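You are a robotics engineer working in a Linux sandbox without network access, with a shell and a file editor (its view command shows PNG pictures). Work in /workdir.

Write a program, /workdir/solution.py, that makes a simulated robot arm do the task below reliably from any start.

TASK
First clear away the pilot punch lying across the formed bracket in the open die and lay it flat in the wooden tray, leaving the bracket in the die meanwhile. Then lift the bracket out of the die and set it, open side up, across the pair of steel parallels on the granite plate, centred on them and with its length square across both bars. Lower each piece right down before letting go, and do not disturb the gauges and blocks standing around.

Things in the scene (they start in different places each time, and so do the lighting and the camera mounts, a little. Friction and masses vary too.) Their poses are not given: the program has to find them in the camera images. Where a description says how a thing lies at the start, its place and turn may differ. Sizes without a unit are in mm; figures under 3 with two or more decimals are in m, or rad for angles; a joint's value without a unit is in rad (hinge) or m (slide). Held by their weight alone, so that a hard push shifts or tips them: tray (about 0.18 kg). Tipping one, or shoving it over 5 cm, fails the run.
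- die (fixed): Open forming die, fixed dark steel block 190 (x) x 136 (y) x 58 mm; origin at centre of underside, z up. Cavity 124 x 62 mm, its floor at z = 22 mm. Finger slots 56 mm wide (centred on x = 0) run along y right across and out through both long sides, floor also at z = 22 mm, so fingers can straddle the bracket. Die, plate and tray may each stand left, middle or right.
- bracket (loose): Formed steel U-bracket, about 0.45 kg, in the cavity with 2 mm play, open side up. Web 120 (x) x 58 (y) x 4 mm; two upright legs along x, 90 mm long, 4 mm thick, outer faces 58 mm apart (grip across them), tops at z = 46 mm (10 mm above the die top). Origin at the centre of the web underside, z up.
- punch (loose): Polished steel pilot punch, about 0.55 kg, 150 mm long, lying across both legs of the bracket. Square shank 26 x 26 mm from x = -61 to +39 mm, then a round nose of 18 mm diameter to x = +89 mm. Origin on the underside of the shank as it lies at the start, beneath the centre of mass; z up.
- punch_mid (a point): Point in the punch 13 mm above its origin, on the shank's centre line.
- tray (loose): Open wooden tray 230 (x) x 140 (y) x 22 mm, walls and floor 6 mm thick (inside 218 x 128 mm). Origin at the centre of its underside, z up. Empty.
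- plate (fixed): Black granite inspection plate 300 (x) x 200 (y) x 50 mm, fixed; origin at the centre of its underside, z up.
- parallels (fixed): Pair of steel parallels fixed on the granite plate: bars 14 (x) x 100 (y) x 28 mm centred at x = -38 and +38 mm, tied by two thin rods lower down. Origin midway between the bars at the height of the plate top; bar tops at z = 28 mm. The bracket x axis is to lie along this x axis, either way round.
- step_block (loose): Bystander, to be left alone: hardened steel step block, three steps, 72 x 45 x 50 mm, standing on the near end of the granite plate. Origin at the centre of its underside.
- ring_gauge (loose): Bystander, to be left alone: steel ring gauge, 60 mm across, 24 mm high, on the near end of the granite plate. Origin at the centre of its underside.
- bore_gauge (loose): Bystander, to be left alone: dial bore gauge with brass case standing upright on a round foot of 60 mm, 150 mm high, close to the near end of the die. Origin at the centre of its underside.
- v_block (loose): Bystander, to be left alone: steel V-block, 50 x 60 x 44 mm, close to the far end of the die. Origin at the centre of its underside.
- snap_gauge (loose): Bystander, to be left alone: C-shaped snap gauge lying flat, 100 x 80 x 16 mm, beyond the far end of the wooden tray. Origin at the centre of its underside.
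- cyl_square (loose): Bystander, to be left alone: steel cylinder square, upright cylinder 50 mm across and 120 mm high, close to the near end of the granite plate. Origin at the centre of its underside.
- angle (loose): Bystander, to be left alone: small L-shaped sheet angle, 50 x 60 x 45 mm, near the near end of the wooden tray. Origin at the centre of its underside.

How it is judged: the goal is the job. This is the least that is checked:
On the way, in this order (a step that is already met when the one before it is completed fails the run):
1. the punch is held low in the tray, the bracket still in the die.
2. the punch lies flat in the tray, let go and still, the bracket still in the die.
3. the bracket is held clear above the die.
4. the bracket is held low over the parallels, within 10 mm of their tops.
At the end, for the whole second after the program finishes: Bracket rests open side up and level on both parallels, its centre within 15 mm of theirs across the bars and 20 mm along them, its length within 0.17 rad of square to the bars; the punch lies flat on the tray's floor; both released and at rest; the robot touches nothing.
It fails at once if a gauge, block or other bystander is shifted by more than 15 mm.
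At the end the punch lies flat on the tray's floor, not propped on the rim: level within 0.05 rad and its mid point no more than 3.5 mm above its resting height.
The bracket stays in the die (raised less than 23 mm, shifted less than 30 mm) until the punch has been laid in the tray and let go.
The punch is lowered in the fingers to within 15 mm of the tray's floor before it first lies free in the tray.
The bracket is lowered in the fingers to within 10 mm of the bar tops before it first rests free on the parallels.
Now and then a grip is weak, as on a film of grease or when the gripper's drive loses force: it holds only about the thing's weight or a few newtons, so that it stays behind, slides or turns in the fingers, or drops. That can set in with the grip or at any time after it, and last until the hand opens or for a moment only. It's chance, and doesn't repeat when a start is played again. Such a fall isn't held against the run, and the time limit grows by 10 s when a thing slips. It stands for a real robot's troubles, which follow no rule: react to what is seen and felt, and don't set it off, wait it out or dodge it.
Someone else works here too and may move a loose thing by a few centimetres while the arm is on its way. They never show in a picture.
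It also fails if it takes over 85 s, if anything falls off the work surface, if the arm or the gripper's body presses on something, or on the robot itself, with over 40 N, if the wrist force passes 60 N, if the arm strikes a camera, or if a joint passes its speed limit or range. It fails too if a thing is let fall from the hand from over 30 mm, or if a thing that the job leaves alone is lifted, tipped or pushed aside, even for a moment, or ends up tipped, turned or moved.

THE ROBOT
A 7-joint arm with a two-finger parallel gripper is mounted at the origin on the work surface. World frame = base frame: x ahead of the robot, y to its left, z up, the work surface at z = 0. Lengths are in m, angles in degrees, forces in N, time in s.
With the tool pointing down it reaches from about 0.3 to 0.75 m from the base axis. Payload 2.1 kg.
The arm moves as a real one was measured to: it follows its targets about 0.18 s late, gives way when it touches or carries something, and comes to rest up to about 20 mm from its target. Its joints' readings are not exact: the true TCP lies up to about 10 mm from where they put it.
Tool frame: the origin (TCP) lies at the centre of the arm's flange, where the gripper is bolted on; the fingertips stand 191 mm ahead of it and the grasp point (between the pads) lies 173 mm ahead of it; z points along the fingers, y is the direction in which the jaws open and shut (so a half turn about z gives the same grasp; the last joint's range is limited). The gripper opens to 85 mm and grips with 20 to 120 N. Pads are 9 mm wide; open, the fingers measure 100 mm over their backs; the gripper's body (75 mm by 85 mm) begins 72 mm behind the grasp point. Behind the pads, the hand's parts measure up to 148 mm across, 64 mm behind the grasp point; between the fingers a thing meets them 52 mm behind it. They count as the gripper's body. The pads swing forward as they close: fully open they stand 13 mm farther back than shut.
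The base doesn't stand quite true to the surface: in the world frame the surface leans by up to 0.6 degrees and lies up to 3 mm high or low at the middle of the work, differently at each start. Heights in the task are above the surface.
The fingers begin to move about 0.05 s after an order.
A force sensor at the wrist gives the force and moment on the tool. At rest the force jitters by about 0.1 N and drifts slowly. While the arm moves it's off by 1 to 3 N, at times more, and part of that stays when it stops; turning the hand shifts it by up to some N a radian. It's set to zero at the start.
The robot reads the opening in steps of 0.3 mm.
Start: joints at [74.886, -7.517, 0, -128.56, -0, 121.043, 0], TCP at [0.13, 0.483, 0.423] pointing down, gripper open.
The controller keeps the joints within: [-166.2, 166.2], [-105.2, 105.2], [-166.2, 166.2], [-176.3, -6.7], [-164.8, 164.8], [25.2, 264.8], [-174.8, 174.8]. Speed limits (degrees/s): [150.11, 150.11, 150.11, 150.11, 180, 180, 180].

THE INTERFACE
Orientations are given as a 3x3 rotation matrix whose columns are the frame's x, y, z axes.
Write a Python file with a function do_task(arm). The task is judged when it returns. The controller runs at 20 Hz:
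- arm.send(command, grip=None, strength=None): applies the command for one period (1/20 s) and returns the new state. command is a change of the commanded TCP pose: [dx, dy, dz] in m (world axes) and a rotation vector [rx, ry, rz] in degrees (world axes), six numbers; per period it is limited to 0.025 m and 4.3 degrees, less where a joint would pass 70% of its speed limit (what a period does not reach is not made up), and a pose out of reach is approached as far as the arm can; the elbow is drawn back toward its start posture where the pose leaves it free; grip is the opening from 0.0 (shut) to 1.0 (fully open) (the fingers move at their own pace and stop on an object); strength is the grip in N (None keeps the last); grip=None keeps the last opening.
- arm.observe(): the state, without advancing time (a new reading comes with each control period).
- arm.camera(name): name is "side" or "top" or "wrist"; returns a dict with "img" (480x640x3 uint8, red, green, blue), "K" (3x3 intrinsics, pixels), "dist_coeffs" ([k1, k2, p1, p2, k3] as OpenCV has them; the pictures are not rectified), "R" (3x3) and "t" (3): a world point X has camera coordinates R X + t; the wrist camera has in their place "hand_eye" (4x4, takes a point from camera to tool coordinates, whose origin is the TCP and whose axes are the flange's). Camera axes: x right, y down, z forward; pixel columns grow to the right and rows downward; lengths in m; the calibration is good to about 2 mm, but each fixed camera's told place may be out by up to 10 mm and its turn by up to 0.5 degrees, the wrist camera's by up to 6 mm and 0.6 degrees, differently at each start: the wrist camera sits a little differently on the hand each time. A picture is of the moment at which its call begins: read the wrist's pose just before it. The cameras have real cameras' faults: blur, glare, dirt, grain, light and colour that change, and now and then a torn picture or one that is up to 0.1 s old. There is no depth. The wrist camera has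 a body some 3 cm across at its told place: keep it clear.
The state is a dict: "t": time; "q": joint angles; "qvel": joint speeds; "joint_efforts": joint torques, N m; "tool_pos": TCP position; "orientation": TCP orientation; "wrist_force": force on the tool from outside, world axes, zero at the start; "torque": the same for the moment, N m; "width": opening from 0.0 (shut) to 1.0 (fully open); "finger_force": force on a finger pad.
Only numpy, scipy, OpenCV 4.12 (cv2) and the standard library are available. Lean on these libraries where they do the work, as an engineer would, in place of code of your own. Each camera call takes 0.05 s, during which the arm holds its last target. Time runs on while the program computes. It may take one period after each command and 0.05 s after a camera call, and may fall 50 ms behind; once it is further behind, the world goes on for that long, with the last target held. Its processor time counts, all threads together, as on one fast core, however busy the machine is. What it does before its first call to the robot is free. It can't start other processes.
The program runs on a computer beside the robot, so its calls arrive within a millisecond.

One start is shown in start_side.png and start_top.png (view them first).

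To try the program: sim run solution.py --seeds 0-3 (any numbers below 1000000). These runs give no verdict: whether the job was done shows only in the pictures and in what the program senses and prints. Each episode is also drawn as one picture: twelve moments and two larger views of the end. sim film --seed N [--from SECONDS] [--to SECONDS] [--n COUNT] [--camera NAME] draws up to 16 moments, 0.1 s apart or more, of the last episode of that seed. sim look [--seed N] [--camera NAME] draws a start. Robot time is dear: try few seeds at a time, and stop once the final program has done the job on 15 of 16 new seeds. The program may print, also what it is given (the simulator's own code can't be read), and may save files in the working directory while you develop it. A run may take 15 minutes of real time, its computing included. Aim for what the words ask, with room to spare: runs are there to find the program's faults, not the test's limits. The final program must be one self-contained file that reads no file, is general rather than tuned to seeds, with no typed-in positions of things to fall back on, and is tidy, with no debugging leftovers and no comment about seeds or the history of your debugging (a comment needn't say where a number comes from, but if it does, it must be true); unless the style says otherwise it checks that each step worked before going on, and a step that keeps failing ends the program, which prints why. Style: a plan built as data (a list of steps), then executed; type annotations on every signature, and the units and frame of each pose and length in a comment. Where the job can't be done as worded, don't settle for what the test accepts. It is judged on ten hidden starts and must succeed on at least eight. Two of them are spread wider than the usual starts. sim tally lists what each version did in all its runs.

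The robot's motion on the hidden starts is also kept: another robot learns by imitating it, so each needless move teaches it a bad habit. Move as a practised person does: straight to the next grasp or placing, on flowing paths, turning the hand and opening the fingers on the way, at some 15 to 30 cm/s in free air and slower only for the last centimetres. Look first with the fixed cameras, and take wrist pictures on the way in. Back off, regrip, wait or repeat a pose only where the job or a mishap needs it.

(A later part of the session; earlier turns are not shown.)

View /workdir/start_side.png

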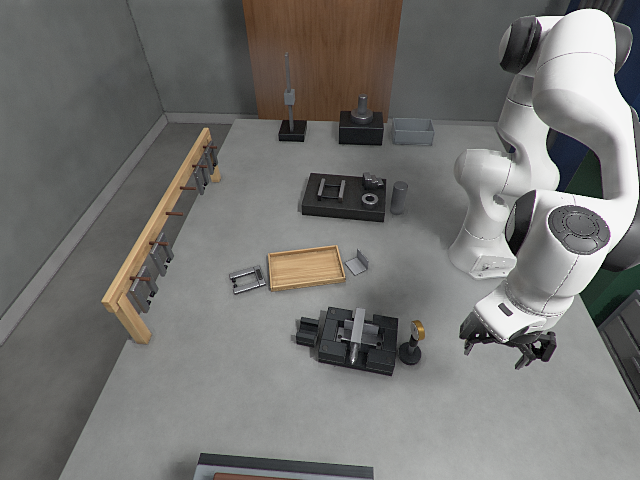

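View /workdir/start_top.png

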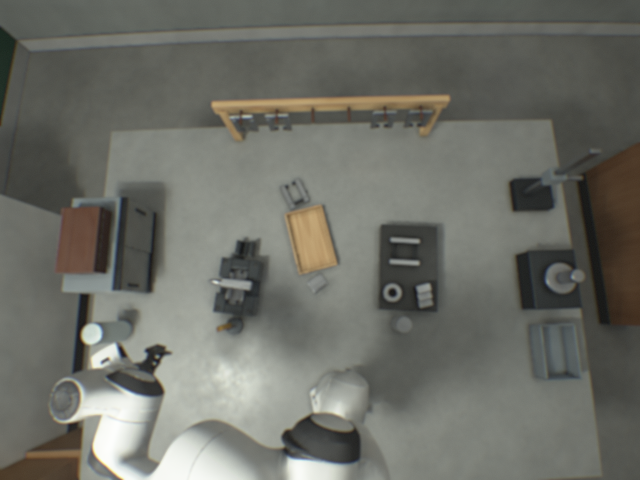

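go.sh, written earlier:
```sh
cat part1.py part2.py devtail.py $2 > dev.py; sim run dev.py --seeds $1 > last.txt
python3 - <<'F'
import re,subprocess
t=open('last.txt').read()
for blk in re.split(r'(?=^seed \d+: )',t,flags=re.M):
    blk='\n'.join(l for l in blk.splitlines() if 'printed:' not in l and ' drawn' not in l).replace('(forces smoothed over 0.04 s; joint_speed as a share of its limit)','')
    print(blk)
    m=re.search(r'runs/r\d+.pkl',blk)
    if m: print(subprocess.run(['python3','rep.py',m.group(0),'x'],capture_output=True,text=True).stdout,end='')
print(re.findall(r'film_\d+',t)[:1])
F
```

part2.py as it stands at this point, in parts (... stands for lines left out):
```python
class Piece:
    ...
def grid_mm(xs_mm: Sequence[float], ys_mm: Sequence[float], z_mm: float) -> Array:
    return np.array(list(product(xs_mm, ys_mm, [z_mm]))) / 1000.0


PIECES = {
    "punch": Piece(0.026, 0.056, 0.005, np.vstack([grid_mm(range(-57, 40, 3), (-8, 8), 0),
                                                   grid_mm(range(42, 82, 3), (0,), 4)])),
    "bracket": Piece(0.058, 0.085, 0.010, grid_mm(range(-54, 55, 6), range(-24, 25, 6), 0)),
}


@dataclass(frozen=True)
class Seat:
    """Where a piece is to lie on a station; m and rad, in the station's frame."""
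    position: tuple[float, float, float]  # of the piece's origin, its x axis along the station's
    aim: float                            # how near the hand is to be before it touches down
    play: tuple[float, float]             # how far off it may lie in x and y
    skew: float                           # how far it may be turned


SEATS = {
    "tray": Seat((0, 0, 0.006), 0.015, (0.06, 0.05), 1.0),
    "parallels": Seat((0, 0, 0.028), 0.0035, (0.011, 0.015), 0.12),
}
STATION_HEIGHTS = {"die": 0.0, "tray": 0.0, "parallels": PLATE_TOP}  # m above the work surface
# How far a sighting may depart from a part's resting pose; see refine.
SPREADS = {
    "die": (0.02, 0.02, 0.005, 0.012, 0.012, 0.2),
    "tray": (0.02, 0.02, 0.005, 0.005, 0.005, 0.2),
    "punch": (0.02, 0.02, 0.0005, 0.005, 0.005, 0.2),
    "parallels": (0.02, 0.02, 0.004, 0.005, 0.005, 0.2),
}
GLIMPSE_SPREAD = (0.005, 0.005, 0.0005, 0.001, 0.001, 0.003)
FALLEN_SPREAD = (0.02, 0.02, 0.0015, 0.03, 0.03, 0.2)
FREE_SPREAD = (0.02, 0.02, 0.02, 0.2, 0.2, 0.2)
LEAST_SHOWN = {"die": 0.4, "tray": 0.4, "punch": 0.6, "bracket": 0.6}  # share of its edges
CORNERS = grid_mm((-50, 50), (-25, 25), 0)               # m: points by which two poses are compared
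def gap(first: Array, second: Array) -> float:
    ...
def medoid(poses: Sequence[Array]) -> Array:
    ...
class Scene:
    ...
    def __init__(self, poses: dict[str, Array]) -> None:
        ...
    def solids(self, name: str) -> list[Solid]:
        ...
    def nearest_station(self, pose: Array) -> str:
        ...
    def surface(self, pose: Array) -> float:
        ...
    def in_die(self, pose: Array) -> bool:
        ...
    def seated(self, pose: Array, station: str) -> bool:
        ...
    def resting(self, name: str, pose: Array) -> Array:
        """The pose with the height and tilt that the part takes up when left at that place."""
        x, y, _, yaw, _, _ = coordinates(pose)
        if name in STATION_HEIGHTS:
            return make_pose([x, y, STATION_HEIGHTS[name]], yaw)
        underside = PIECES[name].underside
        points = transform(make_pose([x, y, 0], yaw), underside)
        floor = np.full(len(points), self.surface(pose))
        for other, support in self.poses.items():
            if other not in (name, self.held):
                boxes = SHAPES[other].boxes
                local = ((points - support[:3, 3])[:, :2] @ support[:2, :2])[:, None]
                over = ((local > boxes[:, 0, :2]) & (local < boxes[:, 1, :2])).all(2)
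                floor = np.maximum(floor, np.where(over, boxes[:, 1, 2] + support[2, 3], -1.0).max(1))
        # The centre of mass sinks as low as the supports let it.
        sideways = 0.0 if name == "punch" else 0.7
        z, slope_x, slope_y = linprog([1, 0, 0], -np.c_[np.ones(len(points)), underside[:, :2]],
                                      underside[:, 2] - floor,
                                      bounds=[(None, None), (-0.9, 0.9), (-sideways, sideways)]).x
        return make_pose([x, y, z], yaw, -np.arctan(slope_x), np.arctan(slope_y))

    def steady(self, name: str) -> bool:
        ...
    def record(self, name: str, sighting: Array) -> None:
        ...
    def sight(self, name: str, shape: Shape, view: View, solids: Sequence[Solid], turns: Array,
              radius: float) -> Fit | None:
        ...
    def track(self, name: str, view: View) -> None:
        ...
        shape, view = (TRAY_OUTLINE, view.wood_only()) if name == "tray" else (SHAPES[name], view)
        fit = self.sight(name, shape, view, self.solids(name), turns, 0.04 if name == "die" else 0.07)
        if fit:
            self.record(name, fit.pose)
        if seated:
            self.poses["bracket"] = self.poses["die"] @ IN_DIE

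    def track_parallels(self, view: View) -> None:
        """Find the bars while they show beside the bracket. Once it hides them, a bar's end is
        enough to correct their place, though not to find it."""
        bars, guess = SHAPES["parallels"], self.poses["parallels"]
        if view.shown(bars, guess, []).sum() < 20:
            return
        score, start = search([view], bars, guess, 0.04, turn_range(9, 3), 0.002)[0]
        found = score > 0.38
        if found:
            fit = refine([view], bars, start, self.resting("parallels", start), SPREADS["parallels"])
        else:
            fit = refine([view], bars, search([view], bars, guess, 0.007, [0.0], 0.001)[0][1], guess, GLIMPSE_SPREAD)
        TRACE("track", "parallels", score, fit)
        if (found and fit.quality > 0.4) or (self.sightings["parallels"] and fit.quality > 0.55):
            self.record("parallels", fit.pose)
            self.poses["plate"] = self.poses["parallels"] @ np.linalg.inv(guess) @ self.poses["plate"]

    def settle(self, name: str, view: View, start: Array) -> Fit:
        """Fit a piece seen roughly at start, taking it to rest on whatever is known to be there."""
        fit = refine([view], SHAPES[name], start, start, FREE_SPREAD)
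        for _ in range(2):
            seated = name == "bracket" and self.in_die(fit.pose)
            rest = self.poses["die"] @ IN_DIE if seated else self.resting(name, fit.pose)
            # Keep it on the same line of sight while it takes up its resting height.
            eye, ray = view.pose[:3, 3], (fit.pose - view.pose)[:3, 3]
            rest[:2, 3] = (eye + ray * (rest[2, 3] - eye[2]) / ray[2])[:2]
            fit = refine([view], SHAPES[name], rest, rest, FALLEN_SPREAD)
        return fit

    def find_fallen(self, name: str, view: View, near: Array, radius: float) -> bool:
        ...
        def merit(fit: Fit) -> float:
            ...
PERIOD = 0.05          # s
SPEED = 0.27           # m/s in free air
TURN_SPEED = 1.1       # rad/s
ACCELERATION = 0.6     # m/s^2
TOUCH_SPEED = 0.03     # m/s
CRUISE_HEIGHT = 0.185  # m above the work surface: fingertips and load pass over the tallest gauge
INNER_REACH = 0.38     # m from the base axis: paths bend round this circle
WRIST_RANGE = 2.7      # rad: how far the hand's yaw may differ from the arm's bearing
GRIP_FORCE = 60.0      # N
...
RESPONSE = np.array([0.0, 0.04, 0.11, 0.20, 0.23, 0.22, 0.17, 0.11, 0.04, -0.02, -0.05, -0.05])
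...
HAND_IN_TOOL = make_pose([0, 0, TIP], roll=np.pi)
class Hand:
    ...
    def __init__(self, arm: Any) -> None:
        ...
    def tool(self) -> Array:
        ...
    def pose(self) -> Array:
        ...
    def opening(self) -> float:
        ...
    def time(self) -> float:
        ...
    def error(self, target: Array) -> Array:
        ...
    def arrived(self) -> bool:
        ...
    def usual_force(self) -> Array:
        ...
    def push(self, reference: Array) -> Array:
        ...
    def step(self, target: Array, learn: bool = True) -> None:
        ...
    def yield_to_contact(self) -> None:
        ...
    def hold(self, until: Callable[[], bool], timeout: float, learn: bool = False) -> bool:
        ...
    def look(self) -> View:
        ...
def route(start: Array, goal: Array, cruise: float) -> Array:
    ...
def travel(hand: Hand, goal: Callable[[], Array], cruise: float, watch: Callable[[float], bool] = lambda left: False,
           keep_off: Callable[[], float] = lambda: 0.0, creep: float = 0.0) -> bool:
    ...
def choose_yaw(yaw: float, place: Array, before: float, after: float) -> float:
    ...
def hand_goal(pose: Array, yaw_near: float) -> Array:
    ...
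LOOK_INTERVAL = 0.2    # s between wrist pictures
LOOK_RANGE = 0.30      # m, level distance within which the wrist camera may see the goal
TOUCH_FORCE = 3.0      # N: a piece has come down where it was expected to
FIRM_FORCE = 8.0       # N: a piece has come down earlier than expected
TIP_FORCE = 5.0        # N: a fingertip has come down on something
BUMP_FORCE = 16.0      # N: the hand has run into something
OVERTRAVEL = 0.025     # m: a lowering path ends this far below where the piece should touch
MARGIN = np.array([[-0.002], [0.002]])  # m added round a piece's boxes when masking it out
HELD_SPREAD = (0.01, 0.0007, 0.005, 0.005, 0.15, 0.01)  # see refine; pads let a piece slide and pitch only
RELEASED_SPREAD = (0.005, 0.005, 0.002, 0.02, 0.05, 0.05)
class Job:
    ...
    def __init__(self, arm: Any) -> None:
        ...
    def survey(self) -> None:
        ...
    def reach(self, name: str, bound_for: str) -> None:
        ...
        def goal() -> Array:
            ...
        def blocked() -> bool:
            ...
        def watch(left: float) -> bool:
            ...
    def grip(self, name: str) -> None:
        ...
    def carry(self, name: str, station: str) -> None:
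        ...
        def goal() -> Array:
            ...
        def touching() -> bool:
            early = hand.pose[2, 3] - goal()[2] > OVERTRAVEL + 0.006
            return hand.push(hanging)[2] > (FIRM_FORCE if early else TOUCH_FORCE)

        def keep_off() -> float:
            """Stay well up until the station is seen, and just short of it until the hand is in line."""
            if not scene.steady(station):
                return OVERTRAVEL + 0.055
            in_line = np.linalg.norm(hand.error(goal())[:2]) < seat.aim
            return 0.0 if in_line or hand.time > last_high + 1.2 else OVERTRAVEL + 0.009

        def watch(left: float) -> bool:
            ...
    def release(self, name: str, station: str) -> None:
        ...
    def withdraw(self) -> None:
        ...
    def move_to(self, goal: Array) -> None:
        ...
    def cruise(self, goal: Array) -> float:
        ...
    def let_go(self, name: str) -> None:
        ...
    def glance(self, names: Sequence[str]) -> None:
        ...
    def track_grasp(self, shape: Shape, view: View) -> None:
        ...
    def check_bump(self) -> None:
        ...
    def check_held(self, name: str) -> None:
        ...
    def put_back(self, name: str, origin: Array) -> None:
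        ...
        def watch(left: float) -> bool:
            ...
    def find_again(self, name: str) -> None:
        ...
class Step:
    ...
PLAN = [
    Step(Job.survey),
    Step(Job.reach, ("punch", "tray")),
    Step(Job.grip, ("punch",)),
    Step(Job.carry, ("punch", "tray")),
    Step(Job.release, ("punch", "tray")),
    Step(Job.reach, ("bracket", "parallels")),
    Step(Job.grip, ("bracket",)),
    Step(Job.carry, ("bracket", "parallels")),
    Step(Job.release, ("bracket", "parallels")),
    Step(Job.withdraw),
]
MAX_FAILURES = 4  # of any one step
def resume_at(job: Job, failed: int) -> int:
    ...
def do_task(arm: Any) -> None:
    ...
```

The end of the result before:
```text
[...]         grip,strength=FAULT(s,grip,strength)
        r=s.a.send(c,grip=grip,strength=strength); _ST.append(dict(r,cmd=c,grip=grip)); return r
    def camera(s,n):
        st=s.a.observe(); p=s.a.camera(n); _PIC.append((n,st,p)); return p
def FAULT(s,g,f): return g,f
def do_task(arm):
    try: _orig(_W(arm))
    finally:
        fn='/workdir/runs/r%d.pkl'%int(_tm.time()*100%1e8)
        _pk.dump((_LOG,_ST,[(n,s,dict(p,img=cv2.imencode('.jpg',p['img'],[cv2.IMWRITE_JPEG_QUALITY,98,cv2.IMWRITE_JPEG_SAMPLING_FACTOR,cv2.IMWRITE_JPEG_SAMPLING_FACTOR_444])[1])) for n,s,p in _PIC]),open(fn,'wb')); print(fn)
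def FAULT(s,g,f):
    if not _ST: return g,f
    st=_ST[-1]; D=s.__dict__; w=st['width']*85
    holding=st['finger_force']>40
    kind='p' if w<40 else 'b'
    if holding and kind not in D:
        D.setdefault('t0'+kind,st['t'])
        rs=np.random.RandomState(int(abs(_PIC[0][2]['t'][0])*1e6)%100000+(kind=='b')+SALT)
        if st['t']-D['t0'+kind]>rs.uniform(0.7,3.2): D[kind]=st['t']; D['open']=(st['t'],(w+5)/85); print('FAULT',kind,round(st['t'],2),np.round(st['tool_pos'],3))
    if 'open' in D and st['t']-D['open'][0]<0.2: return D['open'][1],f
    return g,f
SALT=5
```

```bash
cd /workdir && cat t10.py; cat ev.py; cat rep.py; cat last.txt | head -80
```

```bash
cd /workdir && python3 - <<'E'
s=open('part2.py').read()
a=s.index('    def track_parallels'); b=s.index('    def settle')
s=s[:a]+'''    def track_parallels(self, view: View) -> None:
        """Find the bars' tops. Once the bracket hides most of them, the rest still gives their
        place, though not their turn or height."""
        guess = self.poses["parallels"]
        share = view.shown(BAR_TOPS, guess, []).mean()
        if share < 0.07:
            return
        views, plain = [view.bars_only()], share > 0.4
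        score, start = search(views, BAR_TOPS, guess, 0.035, turn_range(6, 3) if plain else [0.0], 0.0015)[0]
        prior, spread = (self.resting("parallels", start), SPREADS["parallels"]) if plain else (start, GLIMPSE_SPREAD)
        fit = refine(views, BAR_TOPS, start, prior, spread)
        TRACE("track", "parallels", score, fit)
        if fit.quality > (0.45 if plain else 0.55):
            self.record("parallels", fit.pose)
            self.poses["plate"] = self.poses["parallels"] @ np.linalg.inv(guess) @ self.poses["plate"]

'''+s[b:]
s=s.replace('''            return make_pose([x, y, STATION_HEIGHTS[name]], yaw)
''','''            surface = 0.0 if name == "die" else self.poses["die"][2, 3]
            return make_pose([x, y, surface + STATION_HEIGHTS[name]], yaw)
''')
s=s.replace('"parallels": (0.02, 0.02, 0.004, 0.005, 0.005, 0.2),','"parallels": (0.01, 0.01, 0.003, 0.005, 0.005, 0.03),')
s=s.replace('''            return hand.push(hanging)[2] > (FIRM_FORCE if early else TOUCH_FORCE)
''','''            sharp = hand.forces[-1][2] - hanging[2] > 1.5 * FIRM_FORCE
            return sharp or hand.push(hanging)[2] > (FIRM_FORCE if early else TOUCH_FORCE)
''')
s=s.replace('else OVERTRAVEL + 0.009','else OVERTRAVEL + 0.012')
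open('part2.py','w').write(s)
E
bash go.sh 21-22
```

```text
from ev import *
import time
rs=np.random.RandomState(0);bars=BAR_TOPS
for fn in sorted(glob.glob('runs/*.pkl')):
    L,ST,P,view=load(fn)
    ref=[e[5]['pose'] for e in L if e[2]=='track' and e[3]=='parallels']
    if not ref or not any(e[2]=='confirm' and e[3]=='bracket' for e in L): continue
    ref=ref[-1];out=[];tt=0
    for t,ip,k,nm,*a in L:
        if k in('held','confirm') and nm=='bracket':
            v=view(ip);v.cover(a[0]['pose'],SHAPES['bracket'].boxes+[[-.002],[.002]])
            g=turned(ref,rs.uniform(-.03,.03));g[:2,3]+=rs.uniform(-.012,.012,2);g[2,3]=.054
            if v.shown(bars,g,[]).sum()<15: continue
            t0=time.time();v=v.bars_only()
            sc,st=search([v],bars,g,.035,turn_range(6,3),.0015)[0]
            f=refine([v],bars,st,st,(.01,.01,.003,.005,.005,.03));tt=max(tt,time.time()-t0)
            e=coordinates(np.linalg.inv(ref)@f.pose)
            out.append('%s%d %.2f %.2f (%.0f %.0f %.0f %.0f)'%('C' if k=='confirm' else '',f.points,sc,f.quality,*e[:3]*1e3,e[3]*57))
    print(fn[-9:-4],'%.0f'%(tt*1e3),'|'.join(out[:7]+out[7:][-1:]))
import pickle,glob,os
from part1 import *
np.set_printoptions(precision=1,suppress=True,linewidth=190)
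def load(fn):
    L,ST,P=pickle.load(open(fn,'rb'))
    for n,s,p in P:
        if p['img'].ndim<3: p['img']=cv2.imdecode(p['img'],1)
    p0=next(p for n,s,p in P if n=='wrist');h=calibrate_wrist(p0);h=p0['hand_eye'] if h is None else h
    def view(ip):
        n,s,p=P[ip];T=np.eye(4);T[:3,:3]=s['orientation'];T[:3,3]=s['tool_pos']
        v=View(p,T@h);v.cover(T,hand_boxes(s['width']*.085));return v
    return L,ST,P,view
import pickle,sys,numpy as np
from part1 import coordinates
np.set_printoptions(precision=1,suppress=True,linewidth=170)
S=np.array([1e3,1e3,1e3,57.3,57.3,57.3])
def rep(fn,mode):
    L,ST,P=pickle.load(open(fn,'rb'))
    ev=[]
    for t,ip,k,n,*a in L:
        if k=='track' and 't' in mode: ev.append((t,f"#{ip} {n} s{a[0]:.2f} q{a[1]['quality']:.2f} n{a[1]['points']} {coordinates(a[1]['pose'])*S}"))
        if k=='held' and 'h' in mode: ev.append((t,f"#{ip}    held q{a[0]['quality']:.2f} n{a[0]['points']} {coordinates(a[1])*S}"))
        if k in('close','touch','wait'): ev.append((t,f"{k} {n} {a[0]*S}"))
        if k=='confirm': ev.append((t,f"#{ip} confirm {n} q{a[0]['quality']:.2f} {a[1]*S}"))
        if k=='fallen': ev+=[(t,f"#{ip} fallen q{f['quality']:.2f} n{f['points']} {coordinates(f['pose'])*S}") for f in sorted(a[0],key=lambda f:-f['quality'])[:1]]
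    if 's' in mode:
        pp=None
        for s in ST:
            p=s['tool_pos']+s['orientation'][:,2]*.191
            v=0 if pp is None else np.linalg.norm(p-pp[0])/(s['t']-pp[1]);pp=(p,s['t'])
            ev.append((s['t'],f"   st {p*1e3} v{v*100:.0f} F{s['wrist_force']} w{s['width']*85:.1f} f{s['finger_force']:.0f}"))
    lo,hi=(float(sys.argv[3]),float(sys.argv[4])) if len(sys.argv)>4 else (0,99)
    for t,e in sorted(ev,key=lambda e:e[0]):
        if lo<=t<=hi: print('%.2f'%t,e)
if __name__=='__main__': rep(sys.argv[1],sys.argv[2])
seed 18: ran (18.72 s, 0.07 s of it while the program computed)
  peaks (forces smoothed over 0.04 s; joint_speed as a share of its limit): {'wrist_N': 11.58, 'joint_speed': 0.29}
  printed:
    Done in 17.4 s.
    /workdir/runs/r21956747.pkl
seed 19: ran (19.69 s, 0.09 s of it while the program computed)
  peaks (forces smoothed over 0.04 s; joint_speed as a share of its limit): {'wrist_N': 10.11, 'joint_speed': 0.4}
  printed:
    Done in 18.4 s.
    /workdir/runs/r21957213.pkl
seed 20: ran (18.54 s, 0.09 s of it while the program computed)
  peaks (forces smoothed over 0.04 s; joint_speed as a share of its limit): {'wrist_N': 11.87, 'joint_speed': 0.33}
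  printed:
    Done in 17.2 s.
    /workdir/runs/r21957345.pkl
seed 21: ran (22.35 s, 0.1 s of it while the program computed)
  peaks (forces smoothed over 0.04 s; joint_speed as a share of its limit): {'wrist_N': 11.54, 'joint_speed': 0.3}
  printed:
    At 17.4 s, carry: the wrist camera does not show the goal clearly.
    Done in 21.1 s.
    /workdir/runs/r21957456.pkl
seed 22: ran (31.35 s, 0.2 s of it while the program computed)
  peaks (forces smoothed over 0.04 s; joint_speed as a share of its limit): {'wrist_N': 12.06, 'joint_speed': 0.31}
  printed:
    At 20.2 s, carry: the wrist camera does not show the goal clearly.
    At 22.8 s, carry: the hand met something in its way.
    At 26.4 s, carry: the wrist camera does not show the goal clearly.
    Done in 30.0 s.
    /workdir/runs/r21961562.pkl
seed 23: ran (18.67 s, 0.12 s of it while the program computed)
  peaks (forces smoothed over 0.04 s; joint_speed as a share of its limit): {'wrist_N': 10.28, 'joint_speed': 0.33}
  printed:
    Done in 17.4 s.
    /workdir/runs/r21960073.pkl
seed 18 drawn, picture: /workdir/pics/film_88_18.png
seed 19 drawn, picture: /workdir/pics/film_88_19.png
seed 20 drawn, picture: /workdir/pics/film_88_20.png
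seed 21 drawn, picture: /workdir/pics/film_88_21.png
seed 22 drawn, picture: /workdir/pics/film_88_22.png
seed 23 drawn, picture: /workdir/pics/film_88_23.png
6 run
```

```text

seed 21: ran (18.35 s, 0.1 s of it while the program computed)
  peaks : {'wrist_N': 11.42, 'joint_speed': 0.3}
    Done in 17.1 s.
    /workdir/runs/r21975043.pkl
2.55 close punch [-0.4  0.6 -1.6 -0.4 -0.7  0.3]
7.20 touch punch [-2.5 -1.4  0.4 -0.   0.7 -0.5]
7.40 #19 confirm punch q0.73 [2.6 1.2 5.6 0.5 0.5 0. ]
11.50 close bracket [ 2.4  0.  -2.4  0.2 -0.7  0.2]
15.80 touch bracket [-2.2 -0.9 -7.9 -0.1  0.6 -0.4]
16.00 #35 confirm bracket q0.83 [ 2.5 -7.1 36.3 -0.   0.1 -1. ]
seed 22: ran (23.32 s, 0.42 s of it while the program computed)
  peaks : {'wrist_N': 11.06, 'joint_speed': 0.29}
    At 4.0 s, carry: the punch slipped from the fingers.
    Done in 22.0 s.
    /workdir/runs/r21976617.pkl
2 run
3.02 close punch [-2.8 -1.1  2.4 -0.   0.1 -0.2]
4.57 #11 fallen q0.76 n188 [445.6 372.3  66.2  94.5  -0.4  -0.5]
6.07 close punch [-0.4  1.1 -2.3  0.2 -0.6 -0.2]
11.87 touch punch [-1.9 -3.   3.6 -0.   0.5 -0.7]
12.07 #24 confirm punch q0.74 [ 1.7  3.4  3.3  0.9 -3.9  0.1]
17.22 close bracket [-4.5  0.3 -1.  -0.   0.5  0.6]
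20.77 touch bracket [-8.1 -0.5 -9.   0.1  0.3 -0.1]
20.97 #40 confirm bracket q0.82 [ 7.3  0.1 37.2  0.2  0.  -0.6]
['film_90']
```

```bash
cd /workdir && python3 rep.py runs/r21975043.pkl th 7 20; python3 rep.py runs/r21976617.pkl th 12 25;  python3 rep.py runs/r21976617.pkl s 19 21.2; python3 rep.py runs/r21976617.pkl s 3 4.3
```

View /workdir/pics/film_90_22.png

```text
7.20 touch punch [-2.5 -1.4  0.4 -0.   0.7 -0.5]
7.40 #19 confirm punch q0.73 [2.6 1.2 5.6 0.5 0.5 0. ]
10.05 #22 die s0.36 q0.55 n132 [375.9 257.4   2.  -23.7  -0.2  -0.3]
10.25 #23 die s0.43 q0.45 n186 [377.5 262.7   2.9 -23.6   0.4  -0.2]
10.45 #24 die s0.54 q0.56 n194 [378.3 262.8   2.5 -23.8   0.2  -0.3]
10.65 #25 die s0.53 q0.56 n209 [378.9 262.3   5.  -24.   -0.2  -0.3]
10.85 #26 die s0.52 q0.64 n181 [378.8 262.1   3.9 -22.3  -0.2   0.1]
11.05 #27 die s0.54 q0.70 n152 [377.8 262.6   4.5 -22.9  -0.2   0.4]
11.50 close bracket [ 2.4  0.  -2.4  0.2 -0.7  0.2]
13.00 #28    held q0.78 n109 [ 0.1 -0.3 -7.6 -0.4 -0.8  0. ]
13.20 #29    held q0.82 n109 [-0.2 -0.2 -7.3 -0.4 -0.7 -0. ]
13.40 #30    held q0.78 n109 [-0.3 -0.2 -7.3 -0.4 -0.7  0. ]
13.60 #31    held q0.80 n109 [-0.2 -0.1 -7.3 -0.3 -0.6 -0. ]
13.60 #31 parallels s0.35 q0.64 n57 [530.6 -78.4  47.4  -2.4  -0.    0. ]
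13.80 #32    held q0.83 n109 [-0.1 -0.1 -7.4 -0.3 -0.8 -0. ]
13.80 #32 parallels s0.38 q0.74 n58 [531.9 -78.3  47.4  -2.4  -0.    0. ]
14.00 #33    held q0.82 n109 [ 0.1 -0.2 -7.5 -0.4 -1.  -0. ]
14.00 #33 parallels s0.08 q0.87 n18 [530.  -78.2  47.4  -2.4  -0.    0. ]
14.20 #34    held q0.82 n109 [-0.2 -0.2 -7.4 -0.3 -0.7 -0. ]
14.20 #34 parallels s0.17 q0.76 n43 [528.1 -70.6  47.4  -2.4  -0.    0. ]
15.80 touch bracket [-2.2 -0.9 -7.9 -0.1  0.6 -0.4]
16.00 #35 parallels s0.18 q0.83 n41 [528.2 -70.1  47.4  -2.4  -0.    0. ]
16.00 #35 confirm bracket q0.83 [ 2.5 -7.1 36.3 -0.   0.1 -1. ]
12.07 #24 confirm punch q0.74 [ 1.7  3.4  3.3  0.9 -3.9  0.1]
15.17 #26 die s0.42 q0.60 n141 [463.3 370.8  -0.3   9.1  -0.4  -0.2]
15.37 #27 die s0.45 q0.51 n220 [464.7 369.4  -0.8   9.3  -0.2  -0. ]
15.57 #28 die s0.51 q0.52 n208 [466.4 370.9   0.1   9.7   0.   -0.1]
15.77 #29 die s0.47 q0.59 n160 [466.3 370.1   3.3   9.1   0.   -0. ]
15.97 #30 die s0.56 q0.53 n169 [468.3 372.3   0.9   9.4  -0.   -0. ]
16.17 #31 die s0.57 q0.65 n180 [468.7 374.1   0.9   9.2  -0.    0.4]
16.37 #32 die s0.51 q0.66 n142 [467.3 375.    1.6   9.3  -0.3   0.4]
17.22 close bracket [-4.5  0.3 -1.  -0.   0.5  0.6]
18.82 #33    held q0.81 n120 [-4.5 -0.5 -3.7  0.3  0.5  0. ]
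19.02 #34    held q0.84 n120 [-4.6 -0.5 -3.6  0.3  0.5 -0. ]
19.02 #34 parallels s0.21 q0.98 n34 [575.7  11.8  43.1  -5.3  -0.    0. ]
19.22 #35    held q0.81 n120 [-4.6 -0.5 -3.7  0.2  0.6 -0. ]
19.22 #35 parallels s0.38 q0.91 n72 [574.1  12.9  43.1  -5.3  -0.    0. ]
19.42 #36    held q0.83 n120 [-4.5 -0.4 -3.7  0.3  0.2 -0. ]
19.42 #36 parallels s0.56 q0.86 n137 [569.1  12.4  51.7  -4.4   0.1   0.1]
19.62 #37    held q0.83 n120 [-4.4 -0.5 -4.   0.5 -0.  -0. ]
19.62 #37 parallels s0.32 q0.70 n69 [569.6   7.   43.1  -5.3  -0.    0. ]
19.82 #38    held q0.82 n120 [-4.4 -0.4 -4.   0.4  0.1  0. ]
20.02 #39    held q0.82 n120 [-4.4 -0.4 -3.9  0.4  0.1  0. ]
20.02 #39 parallels s0.11 q0.98 n22 [568.   15.   43.1  -5.3  -0.    0. ]
20.77 touch bracket [-8.1 -0.5 -9.   0.1  0.3 -0.1]
20.97 #40 parallels s0.15 q0.71 n43 [567.7  15.7  43.2  -5.3  -0.    0. ]
20.97 #40 confirm bracket q0.82 [ 7.3  0.1 37.2  0.2  0.  -0.6]
19.02    st [505.  238.8 181.3] v25 F[-0.6 -0.3 -5.1] w56.2 f68
19.12    st [510.5 215.3 179.9] v24 F[ 0.2 -1.3 -4.6] w56.2 f68
19.17    st [513.3 204.1 180.4] v23 F[ 0.4 -1.1 -4.3] w56.2 f68
19.22    st [516.1 193.3 181.6] v23 F[-1.2  1.1 -5.2] w56.2 f68
19.32    st [524.2 168.4 185.1] v26 F[-0.6 -0.3 -4.3] w56.2 f68
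19.37    st [528.5 155.6 186.8] v27 F[ 0.7 -0.7 -4.9] w56.2 f68
19.42    st [532.5 143.  188.1] v27 F[-0.2  0.5 -5.1] w56.2 f68
19.52    st [540.1 115.5 189. ] v29 F[-0.3 -0.6 -4.3] w56.2 f68
19.57    st [543.1 102.  189.1] v28 F[ 0.3 -0.2 -4.3] w56.2 f68
19.62    st [545.6  89.4 189.1] v26 F[-0.   0.4 -3.9] w56.2 f68
19.72    st [550.8  63.7 187.5] v26 F[ 0.  -1.4 -3.6] w56.2 f68
19.77    st [553.2  51.8 185.5] v25 F[-0.8 -0.7 -3.7] w56.2 f68
19.82    st [555.9  41.5 182. ] v22 F[-0.4 -0.9 -3.2] w56.2 f68
19.92    st [562.6  24.8 167.5] v23 F[ 0.5 -1.1 -3.5] w56.2 f68
19.97    st [565.3  19.1 157.4] v24 F[ 0.6 -2.2 -3.8] w56.2 f68
20.02    st [567.7  15.6 146.3] v24 F[-0.6 -1.5 -4.1] w56.2 f68
20.12    st [571.4  13.4 122.6] v24 F[-0.2 -0.9 -6.6] w56.2 f68
20.17    st [572.6  13.6 112.2] v21 F[ 0.3 -0.1 -5.8] w56.2 f68
20.22    st [573.6  14.2 103.3] v18 F[ 0.3 -0.2 -5.6] w56.2 f68
20.27    st [574.2  15.   95.7] v15 F[-0.5  0.1 -5.6] w56.2 f68
20.32    st [574.7  15.7  89.7] v12 F[-0.2  0.4 -5.8] w56.2 f68
20.37    st [575.1  16.2  85.5] v9 F[ 0.3  0.3 -5.7] w56.2 f68
20.42    st [576.5  16.6  85. ] v3 F[-0.4  0.8 -3.3] w56.2 f68
20.47    st [577.8  16.7  85.6] v3 F[ 0.2  0.6 -3.9] w56.2 f68
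20.52    st [578.1  16.6  85.6] v1 F[-0.1  0.4 -4.4] w56.2 f68
20.57    st [578.1  16.3  85.4] v1 F[ 0.2  0.3 -4.5] w56.2 f68
20.62    st [578.   15.8  84.9] v1 F[ 0.  -0.2 -4.1] w56.2 f68
20.67    st [578.3  15.5  84.6] v1 F[-1.   0.8  0.5] w56.2 f68
20.72    st [578.8  15.3  84.5] v1 F[-2.2  0.6  4.2] w56.2 f69
20.77 touch bracket [-8.1 -0.5 -9.   0.1  0.3 -0.1]
20.77    st [579.2  15.3  84.4] v1 F[-2.3  0.7  6.3] w56.2 f69
20.82    st [579.5  15.2  84.4] v0 F[-3.   0.3  8.2] w56.2 f69
20.87    st [579.6  15.2  84.6] v0 F[-1.9 -0.   3.4] w56.2 f69
20.92    st [579.5  15.2  84.4] v0 F[ 0.   0.  -0.4] w62.0 f0
20.97 #40 confirm bracket q0.82 [ 7.3  0.1 37.2  0.2  0.  -0.6]
20.97    st [579.7  15.3  84.6] v1 F[-0.4  0.1  0.4] w69.5 f0
21.07    st [580.   15.5  84.8] v0 F[-0.1 -0.1  0.1] w84.1 f0
21.12    st [580.1  15.6  84.8] v0 F[-0.2 -0.   0. ] w84.9 f0
21.17    st [580.1  15.7  84.8] v0 F[-0.2  0.   0.1] w84.9 f0
3.02 close punch [-2.8 -1.1  2.4 -0.   0.1 -0.2]
3.02    st [454.  373.7  70.1] v2 F[-0.1 -0.2  0. ] w56.0 f0
3.07    st [453.3 374.   69.5] v2 F[-0.2  0.  -0.1] w56.0 f0
3.12    st [452.6 374.4  69.2] v2 F[-0.2 -0.  -0.5] w50.2 f0
3.17    st [452.  374.7  69. ] v1 F[-0.3  0.3 -0.1] w42.7 f0
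3.22    st [451.5 375.   69.1] v1 F[-0.1  0.1 -0.1] w35.3 f0
3.27    st [451.2 375.4  69.3] v1 F[-5.5 -0.9  3.8] w27.8 f3
3.32    st [451.1 375.7  70. ] v1 F[ 1.4  0.5 -4.4] w23.7 f61
3.37    st [450.9 375.6  69.8] v1 F[-0.7 -0.7  1.1] w23.7 f62
3.42    st [450.8 375.6  69.8] v0 F[ 0.  -0.7  0.3] w23.7 f62
3.47    st [450.9 375.6  69.9] v0 F[ 0.3 -0.3 -0.4] w23.7 f61
3.52    st [450.9 375.6  70. ] v0 F[ 0.6  0.2 -3.4] w23.7 f61
3.57    st [451.  375.7  70.2] v0 F[ 0.3 -0.5 -4.3] w23.7 f61
3.62    st [451.1 375.9  70.6] v1 F[-0.1 -0.7 -4.7] w23.7 f60
3.67    st [451.2 376.3  71.7] v2 F[-0.  -0.9 -4.9] w23.7 f58
3.72    st [451.3 376.8  74. ] v5 F[ 0.4 -0.6 -5.4] w23.7 f55
3.77    st [451.2 377.2  77.7] v8 F[ 0.7  0.  -5.2] w23.7 f50
3.82    st [451.  377.3  83.2] v11 F[ 0.2  0.3 -5.1] w23.7 f43
3.87    st [450.6 377.3  90.7] v15 F[ 0.3  0.1 -3.6] w23.4 f33
3.92    st [451.1 377.5 100.6] v20 F[-1.5 -0.3 -1.8] w18.5 f0
3.97    st [451.4 377.6 112.9] v25 F[ 0.8  0.8 -0.3] w6.3 f0
4.02    st [451.  377.3 126.8] v28 F[0.6 0.6 0.4] w0.3 f0
4.07    st [450.7 376.9 140.4] v27 F[1.1 0.6 2. ] w6.1 f0
4.12    st [450.4 376.3 151.8] v23 F[ 0.2 -0.4  2.1] w13.5 f0
4.17    st [450.  375.6 159.9] v16 F[-0.3 -0.7  2. ] w21.0 f0
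4.22    st [449.8 375.  164.8] v10 F[-0.1 -0.6  1.8] w28.4 f0
4.27    st [449.8 374.7 166.9] v4 F[-0.3 -0.3  1.3] w35.8 f0
```

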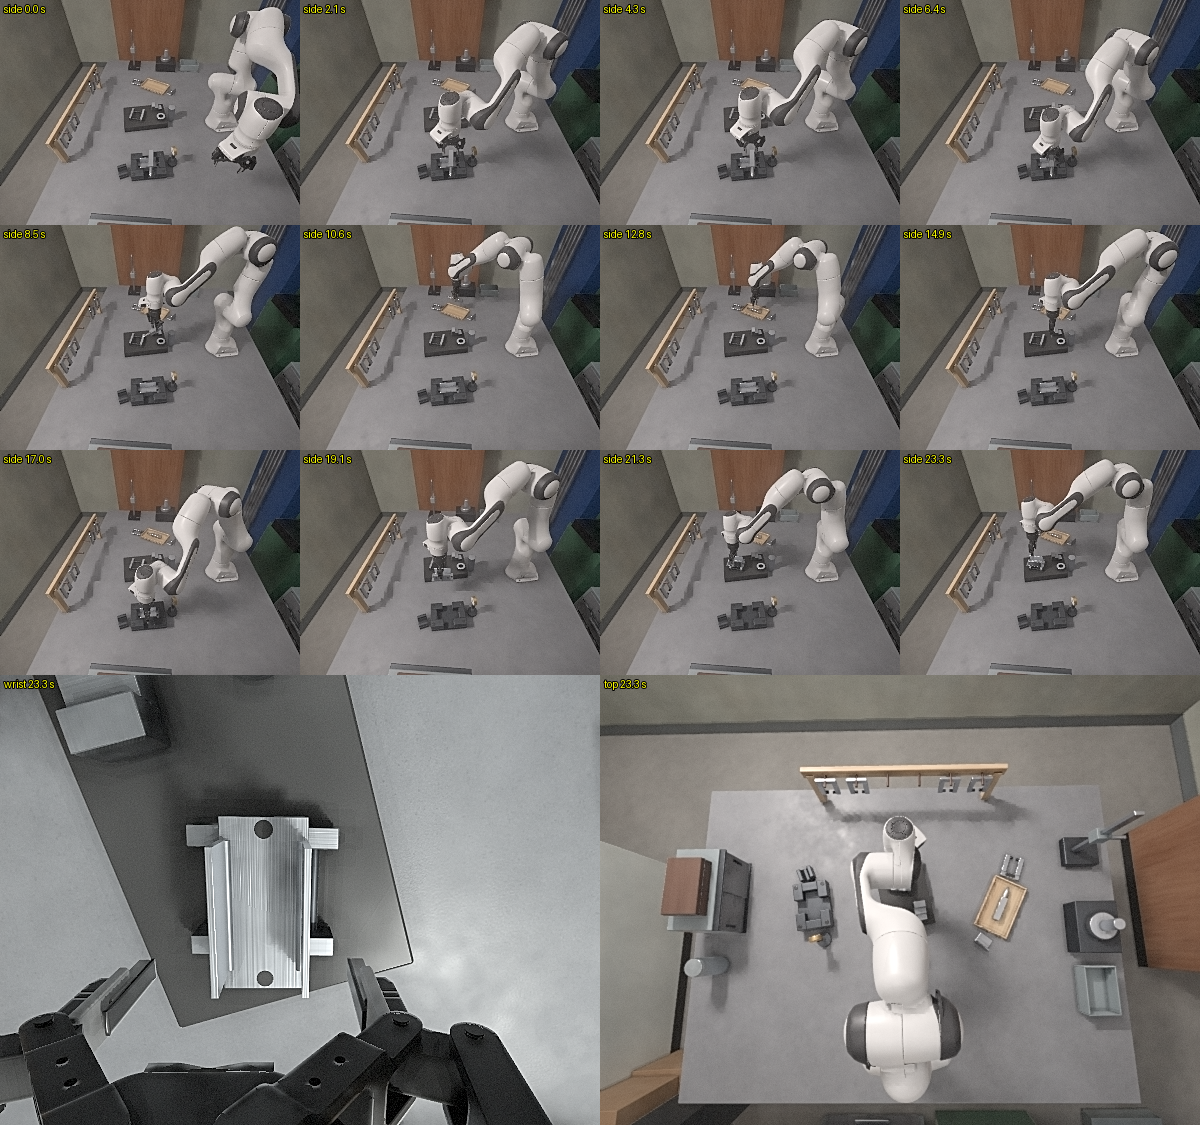

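```bash
cd /workdir && cat > t11.py <<'E'
from ev import *
for fn in sorted(glob.glob('runs/*.pkl')):
    L,ST,P=pickle.load(open(fn,'rb'))
    c=[e for e in L if e[2]=='confirm' and e[3]=='bracket']
    d=[e[5]['pose'] for e in L if e[2]=='track' and e[3]=='die']
    tr=[e[5]['pose'] for e in L if e[2]=='track' and e[3]=='tray']
    cp=[e for e in L if e[2]=='confirm' and e[3]=='punch']
    if not c or not d or not cp: continue
    b=c[-1][4]['pose']; p=cp[-1][4]['pose']
    dz=np.median([x[2,3] for x in d[-3:]])
    print(fn[-9:-4],'die',d[-1][:2,3]*1e3,'%.1f'%(dz*1e3),'par',b[:2,3]*1e3,'%.1f'%(b[2,3]*1e3-78),'diff %.1f'%((b[2,3]-.078-dz)*1e3),'tray',p[:2,3]*1e3,'%.1f'%(p[2,3]*1e3-6),'diff %.1f'%((p[2,3]-.006-dz)*1e3))
E
python3 t11.py
```

```text
53601 die [ 539.  -273.1] 3.5 par [473.2 359.2] 5.5 diff 1.9 tray [629.9  98.2] 1.1 diff -2.5
53708 die [ 462.4 -436.9] -0.9 par [464.7 427.4] 2.3 diff 3.2 tray [601.2  29.1] 1.1 diff 2.0
53974 die [566.5 108.2] 5.0 par [ 520.6 -271. ] 5.2 diff 0.2 tray [395.5 334.3] 5.4 diff 0.4
54127 die [616.5 -41.7] 2.9 par [ 426.2 -459.3] -0.8 diff -3.7 tray [366.3 247.4] 2.4 diff -0.5
73209 die [424.2 322.1] 5.3 par [663.2  -9.5] 5.9 diff 0.6 tray [ 505.1 -268.8] 4.2 diff -1.1
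73210 die [547.9 -64.1] -0.3 par [495.8 246.5] 2.3 diff 2.6 tray [ 380.  -387.1] 1.7 diff 2.0
73447 die [518.8 389. ] 7.3 par [ 481.3 -396.8] 2.7 diff -4.6 tray [489.  135.9] 4.4 diff -2.9
76277 die [521.2 388.3] 5.8 par [ 597.6 -297. ] 3.9 diff -1.8 tray [550.7  66.9] 1.0 diff -4.8
76578 die [467.6 371.7] -0.2 par [ 476.7 -272.1] 3.9 diff 4.1 tray [620.   -5.7] 0.2 diff 0.4
06788 die [379.5 431.9] 7.7 par [668.1 -86.6] 2.3 diff -5.4 tray [ 481.7 -373.6] 0.2 diff -7.5
11577 die [ 499.1 -105.9] 0.2 par [424.4 425.3] -0.7 diff -0.9 tray [ 355.4 -286. ] 8.9 diff 8.7
12962 die [588.5 362.8] 3.5 par [ 546.2 -346.5] 8.8 diff 5.3 tray [513.8 120.6] -0.4 diff -3.9
29813 die [ 529.3 -127.3] -0.3 par [590.9 406.9] 24.9 diff 25.3 tray [ 303.6 -427.1] 1.3 diff 1.7
29989 die [682.6 -25.8] 0.8 par [455.2 294.7] -0.3 diff -1.1 tray [ 368.8 -333. ] -3.8 diff -4.5
56747 die [670.7 107.6] 5.6 par [567.4 335. ] 7.6 diff 2.0 tray [ 529.5 -338.7] 3.7 diff -2.0
57213 die [ 476.  -243.9] 0.9 par [553.4 253.9] 5.3 diff 4.4 tray [456.1  42.2] 1.1 diff 0.2
57345 die [482.7  -0.7] 2.5 par [550.4 284.7] 3.7 diff 1.2 tray [ 426.4 -281.3] 4.5 diff 2.0
57456 die [378.2 263.2] 3.4 par [524.1 -71.8] 5.3 diff 1.9 tray [ 562.3 -321.9] 5.8 diff 2.4
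60073 die [547.  -59.7] 7.5 par [ 609.5 -340.7] 9.9 diff 2.4 tray [588.6 365.9] 4.8 diff -2.7
61562 die [467.4 375. ] 1.2 par [563.9  10.6] 2.2 diff 1.0 tray [ 451.2 -404.4] 2.5 diff 1.3
75043 die [377.8 262.6] 4.5 par [530.4 -77.3] 5.7 diff 1.2 tray [ 562.4 -321.8] 5.9 diff 1.4
76617 die [467.3 375. ] 0.9 par [574.9  15.1] 2.4 diff 1.5 tray [ 451.4 -403.2] 1.9 diff 1.0
```

```bash
cd /workdir && python3 - <<'E'
s=open('part2.py').read()
s=s.replace('''        guess = self.poses["parallels"]
        share =''','''        before = self.poses["parallels"]
        guess = self.resting("parallels", before)
        share =''')
s=s.replace('''        prior, spread = (self.resting("parallels", start), SPREADS["parallels"]) if plain else (start, GLIMPSE_SPREAD)
        fit = refine(views, BAR_TOPS, start, prior, spread)
''','''        fit = refine(views, BAR_TOPS, start, start, SPREADS["parallels"] if plain else GLIMPSE_SPREAD)
''')
s=s.replace("np.linalg.inv(guess) @ self.poses[\"plate\"]","np.linalg.inv(before) @ self.poses[\"plate\"]")
open('part2.py','w').write(s)
E
bash go.sh 24-27; for f in $(grep -o 'runs/r[0-9]*.pkl' last.txt); do python3 rep.py $f t | grep parallels; echo; done
```

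```text

seed 24: ran (19.85 s, 0.15 s of it while the program computed)
  peaks : {'wrist_N': 11.37, 'joint_speed': 0.41}
    Done in 18.6 s.
    /workdir/runs/r21984566.pkl
4.25 close punch [-2.5  3.2  3.7 -0.  -0.4 -0.4]
9.05 touch punch [-2.5 -1.2  1.5  0.1  0.4  0.1]
9.25 #20 confirm punch q0.74 [ 3.   1.8  2.9  0.  -1.9  0.3]
13.20 close bracket [-1.9  1.1 -3.  -0.1  0.  -0.1]
17.30 touch bracket [ 1.1 -1.8 -6.1  0.   0.2 -0.1]
17.50 #40 confirm bracket q0.68 [ 2.2 -1.6 31.7 -0.1 -0.8 -0.6]
seed 25: ran (19.84 s, 0.14 s of it while the program computed)
  peaks : {'wrist_N': 14.26, 'joint_speed': 0.33}
    Done in 18.5 s.
    /workdir/runs/r21984466.pkl
2.69 close punch [-3.3 -1.6 -2.1 -0.3 -0.1 -0. ]
6.89 touch punch [ 0.1 -0.9  6.5 -0.1  0.2 -0. ]
7.09 #21 confirm punch q0.64 [ 2.  -0.8 -1.1 -0.  -0.9 -2.3]
10.84 close bracket [-1.7 -2.3 -3.3  0.   0.2  0.1]
17.29 touch bracket [ 1.3 -2.7  0.4 -0.1  0.2  0.1]
17.49 #36 confirm bracket q0.67 [ 0.1  0.8 31.5  0.4  0.5 -0.4]
seed 26: ran (21.39 s, 0.14 s of it while the program computed)
  peaks : {'wrist_N': 13.15, 'joint_speed': 0.31}
    Done in 20.1 s.
    /workdir/runs/r21984421.pkl
5.64 close punch [-2.1  3.1  3.5  0.1 -0.2  0. ]
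9.69 touch punch [-1.4  2.   1.  -0.9  0.2  0.4]
9.89 #19 confirm punch q0.50 [   2.2   -1.3    4.3 -178.9    0.5    0.8]
13.69 close bracket [-1.3  0.8 -2.9 -0.1  0.2 -0.1]
18.84 touch bracket [-1.4  0.   2.6 -0.1  0.6 -0.1]
19.04 #34 confirm bracket q0.68 [ 3.1 -0.4 27.   0.5 -1.1 -1.1]
seed 27: ran (20.3 s, 0.15 s of it while the program computed)
  peaks : {'wrist_N': 9.22, 'joint_speed': 0.37}
    Done in 19.0 s.
    /workdir/runs/r21984388.pkl
4 run
4.65 close punch [-3.  -1.7  1.7  0.   0.9  0.2]
9.65 touch punch [ 0.2  0.2  0.2  0.3  0.2 -0.2]
9.85 #19 confirm punch q0.61 [ 2.7 -0.7  5.4 -0.5 -4.4 -1.1]
13.90 close bracket [-2.1  1.9 -2.8  0.1 -0.  -0.2]
17.75 touch bracket [-2.  -0.4  4.5 -0.3  0.2 -0.1]
17.95 #35 confirm bracket q0.77 [ 1.8 -0.9 26.6  1.  -0.4 -0. ]
['film_94']
14.75 #35 parallels s0.25 q0.43 n63 [ 610.6 -285.7   52.8  -22.5    0.    -0. ]
14.95 #36 parallels s0.46 q0.82 n57 [ 612.3 -317.8   52.8  -22.5   -0.    -0. ]
15.15 #37 parallels s0.41 q0.68 n41 [ 612.1 -317.3   52.8  -22.5   -0.     0. ]
15.55 #39 parallels s0.12 q0.90 n22 [ 609.2 -313.8   52.8  -22.5    0.     0. ]
17.50 #40 parallels s0.20 q0.96 n36 [ 609.8 -313.4   52.9  -22.5    0.    -0. ]

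14.79 #32 parallels s0.33 q0.84 n64 [ 433.2 -485.2   51.1   18.7   -0.     0. ]
14.99 #33 parallels s0.82 q0.89 n140 [ 430.5 -482.7   54.    18.5   -0.     0. ]
15.19 #34 parallels s0.67 q0.80 n139 [ 431.1 -489.4   53.1   18.6    0.    -0. ]
15.39 #35 parallels s0.17 q0.91 n30 [ 430.1 -489.4   49.    18.7    0.    -0. ]
17.49 #36 parallels s0.21 q0.96 n33 [ 430.  -482.    49.    18.6    0.    -0. ]

16.34 #29 parallels s0.58 q0.77 n104 [397.1 243.7  50.8  -5.5   0.    0. ]
16.54 #30 parallels s0.74 q0.89 n185 [398.6 246.9  48.6  -5.6   0.1   0. ]
16.74 #31 parallels s0.76 q0.89 n208 [399.2 248.6  49.1  -5.8   0.1  -0. ]
16.94 #32 parallels s0.76 q0.83 n208 [399.5 248.6  50.3  -5.5   0.    0. ]
17.14 #33 parallels s0.47 q0.88 n94 [399.5 251.2  50.6  -6.4   0.   -0. ]
19.04 #34 parallels s0.19 q0.52 n44 [398.2 251.9  51.   -6.4   0.   -0. ]

15.45 #29 parallels s0.23 q0.87 n25 [ 477.3 -371.7   55.5    7.9    0.    -0. ]
15.65 #30 parallels s0.42 q0.67 n93 [ 477.9 -369.    59.4    8.3    0.     0. ]
15.85 #31 parallels s0.74 q0.69 n192 [ 475.8 -370.2   56.9    7.7   -0.    -0.1]
16.05 #32 parallels s0.62 q0.61 n142 [ 474.5 -370.2   58.3    7.4    0.    -0. ]
16.25 #33 parallels s0.31 q0.61 n68 [ 473.6 -372.3   55.6    7.4    0.    -0. ]
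16.45 #34 parallels s0.09 q0.93 n18 [ 472.9 -370.4   55.5    7.4   -0.     0. ]
17.95 #35 parallels s0.17 q0.64 n39 [ 473.9 -369.9   55.5    7.4   -0.    -0. ]
```

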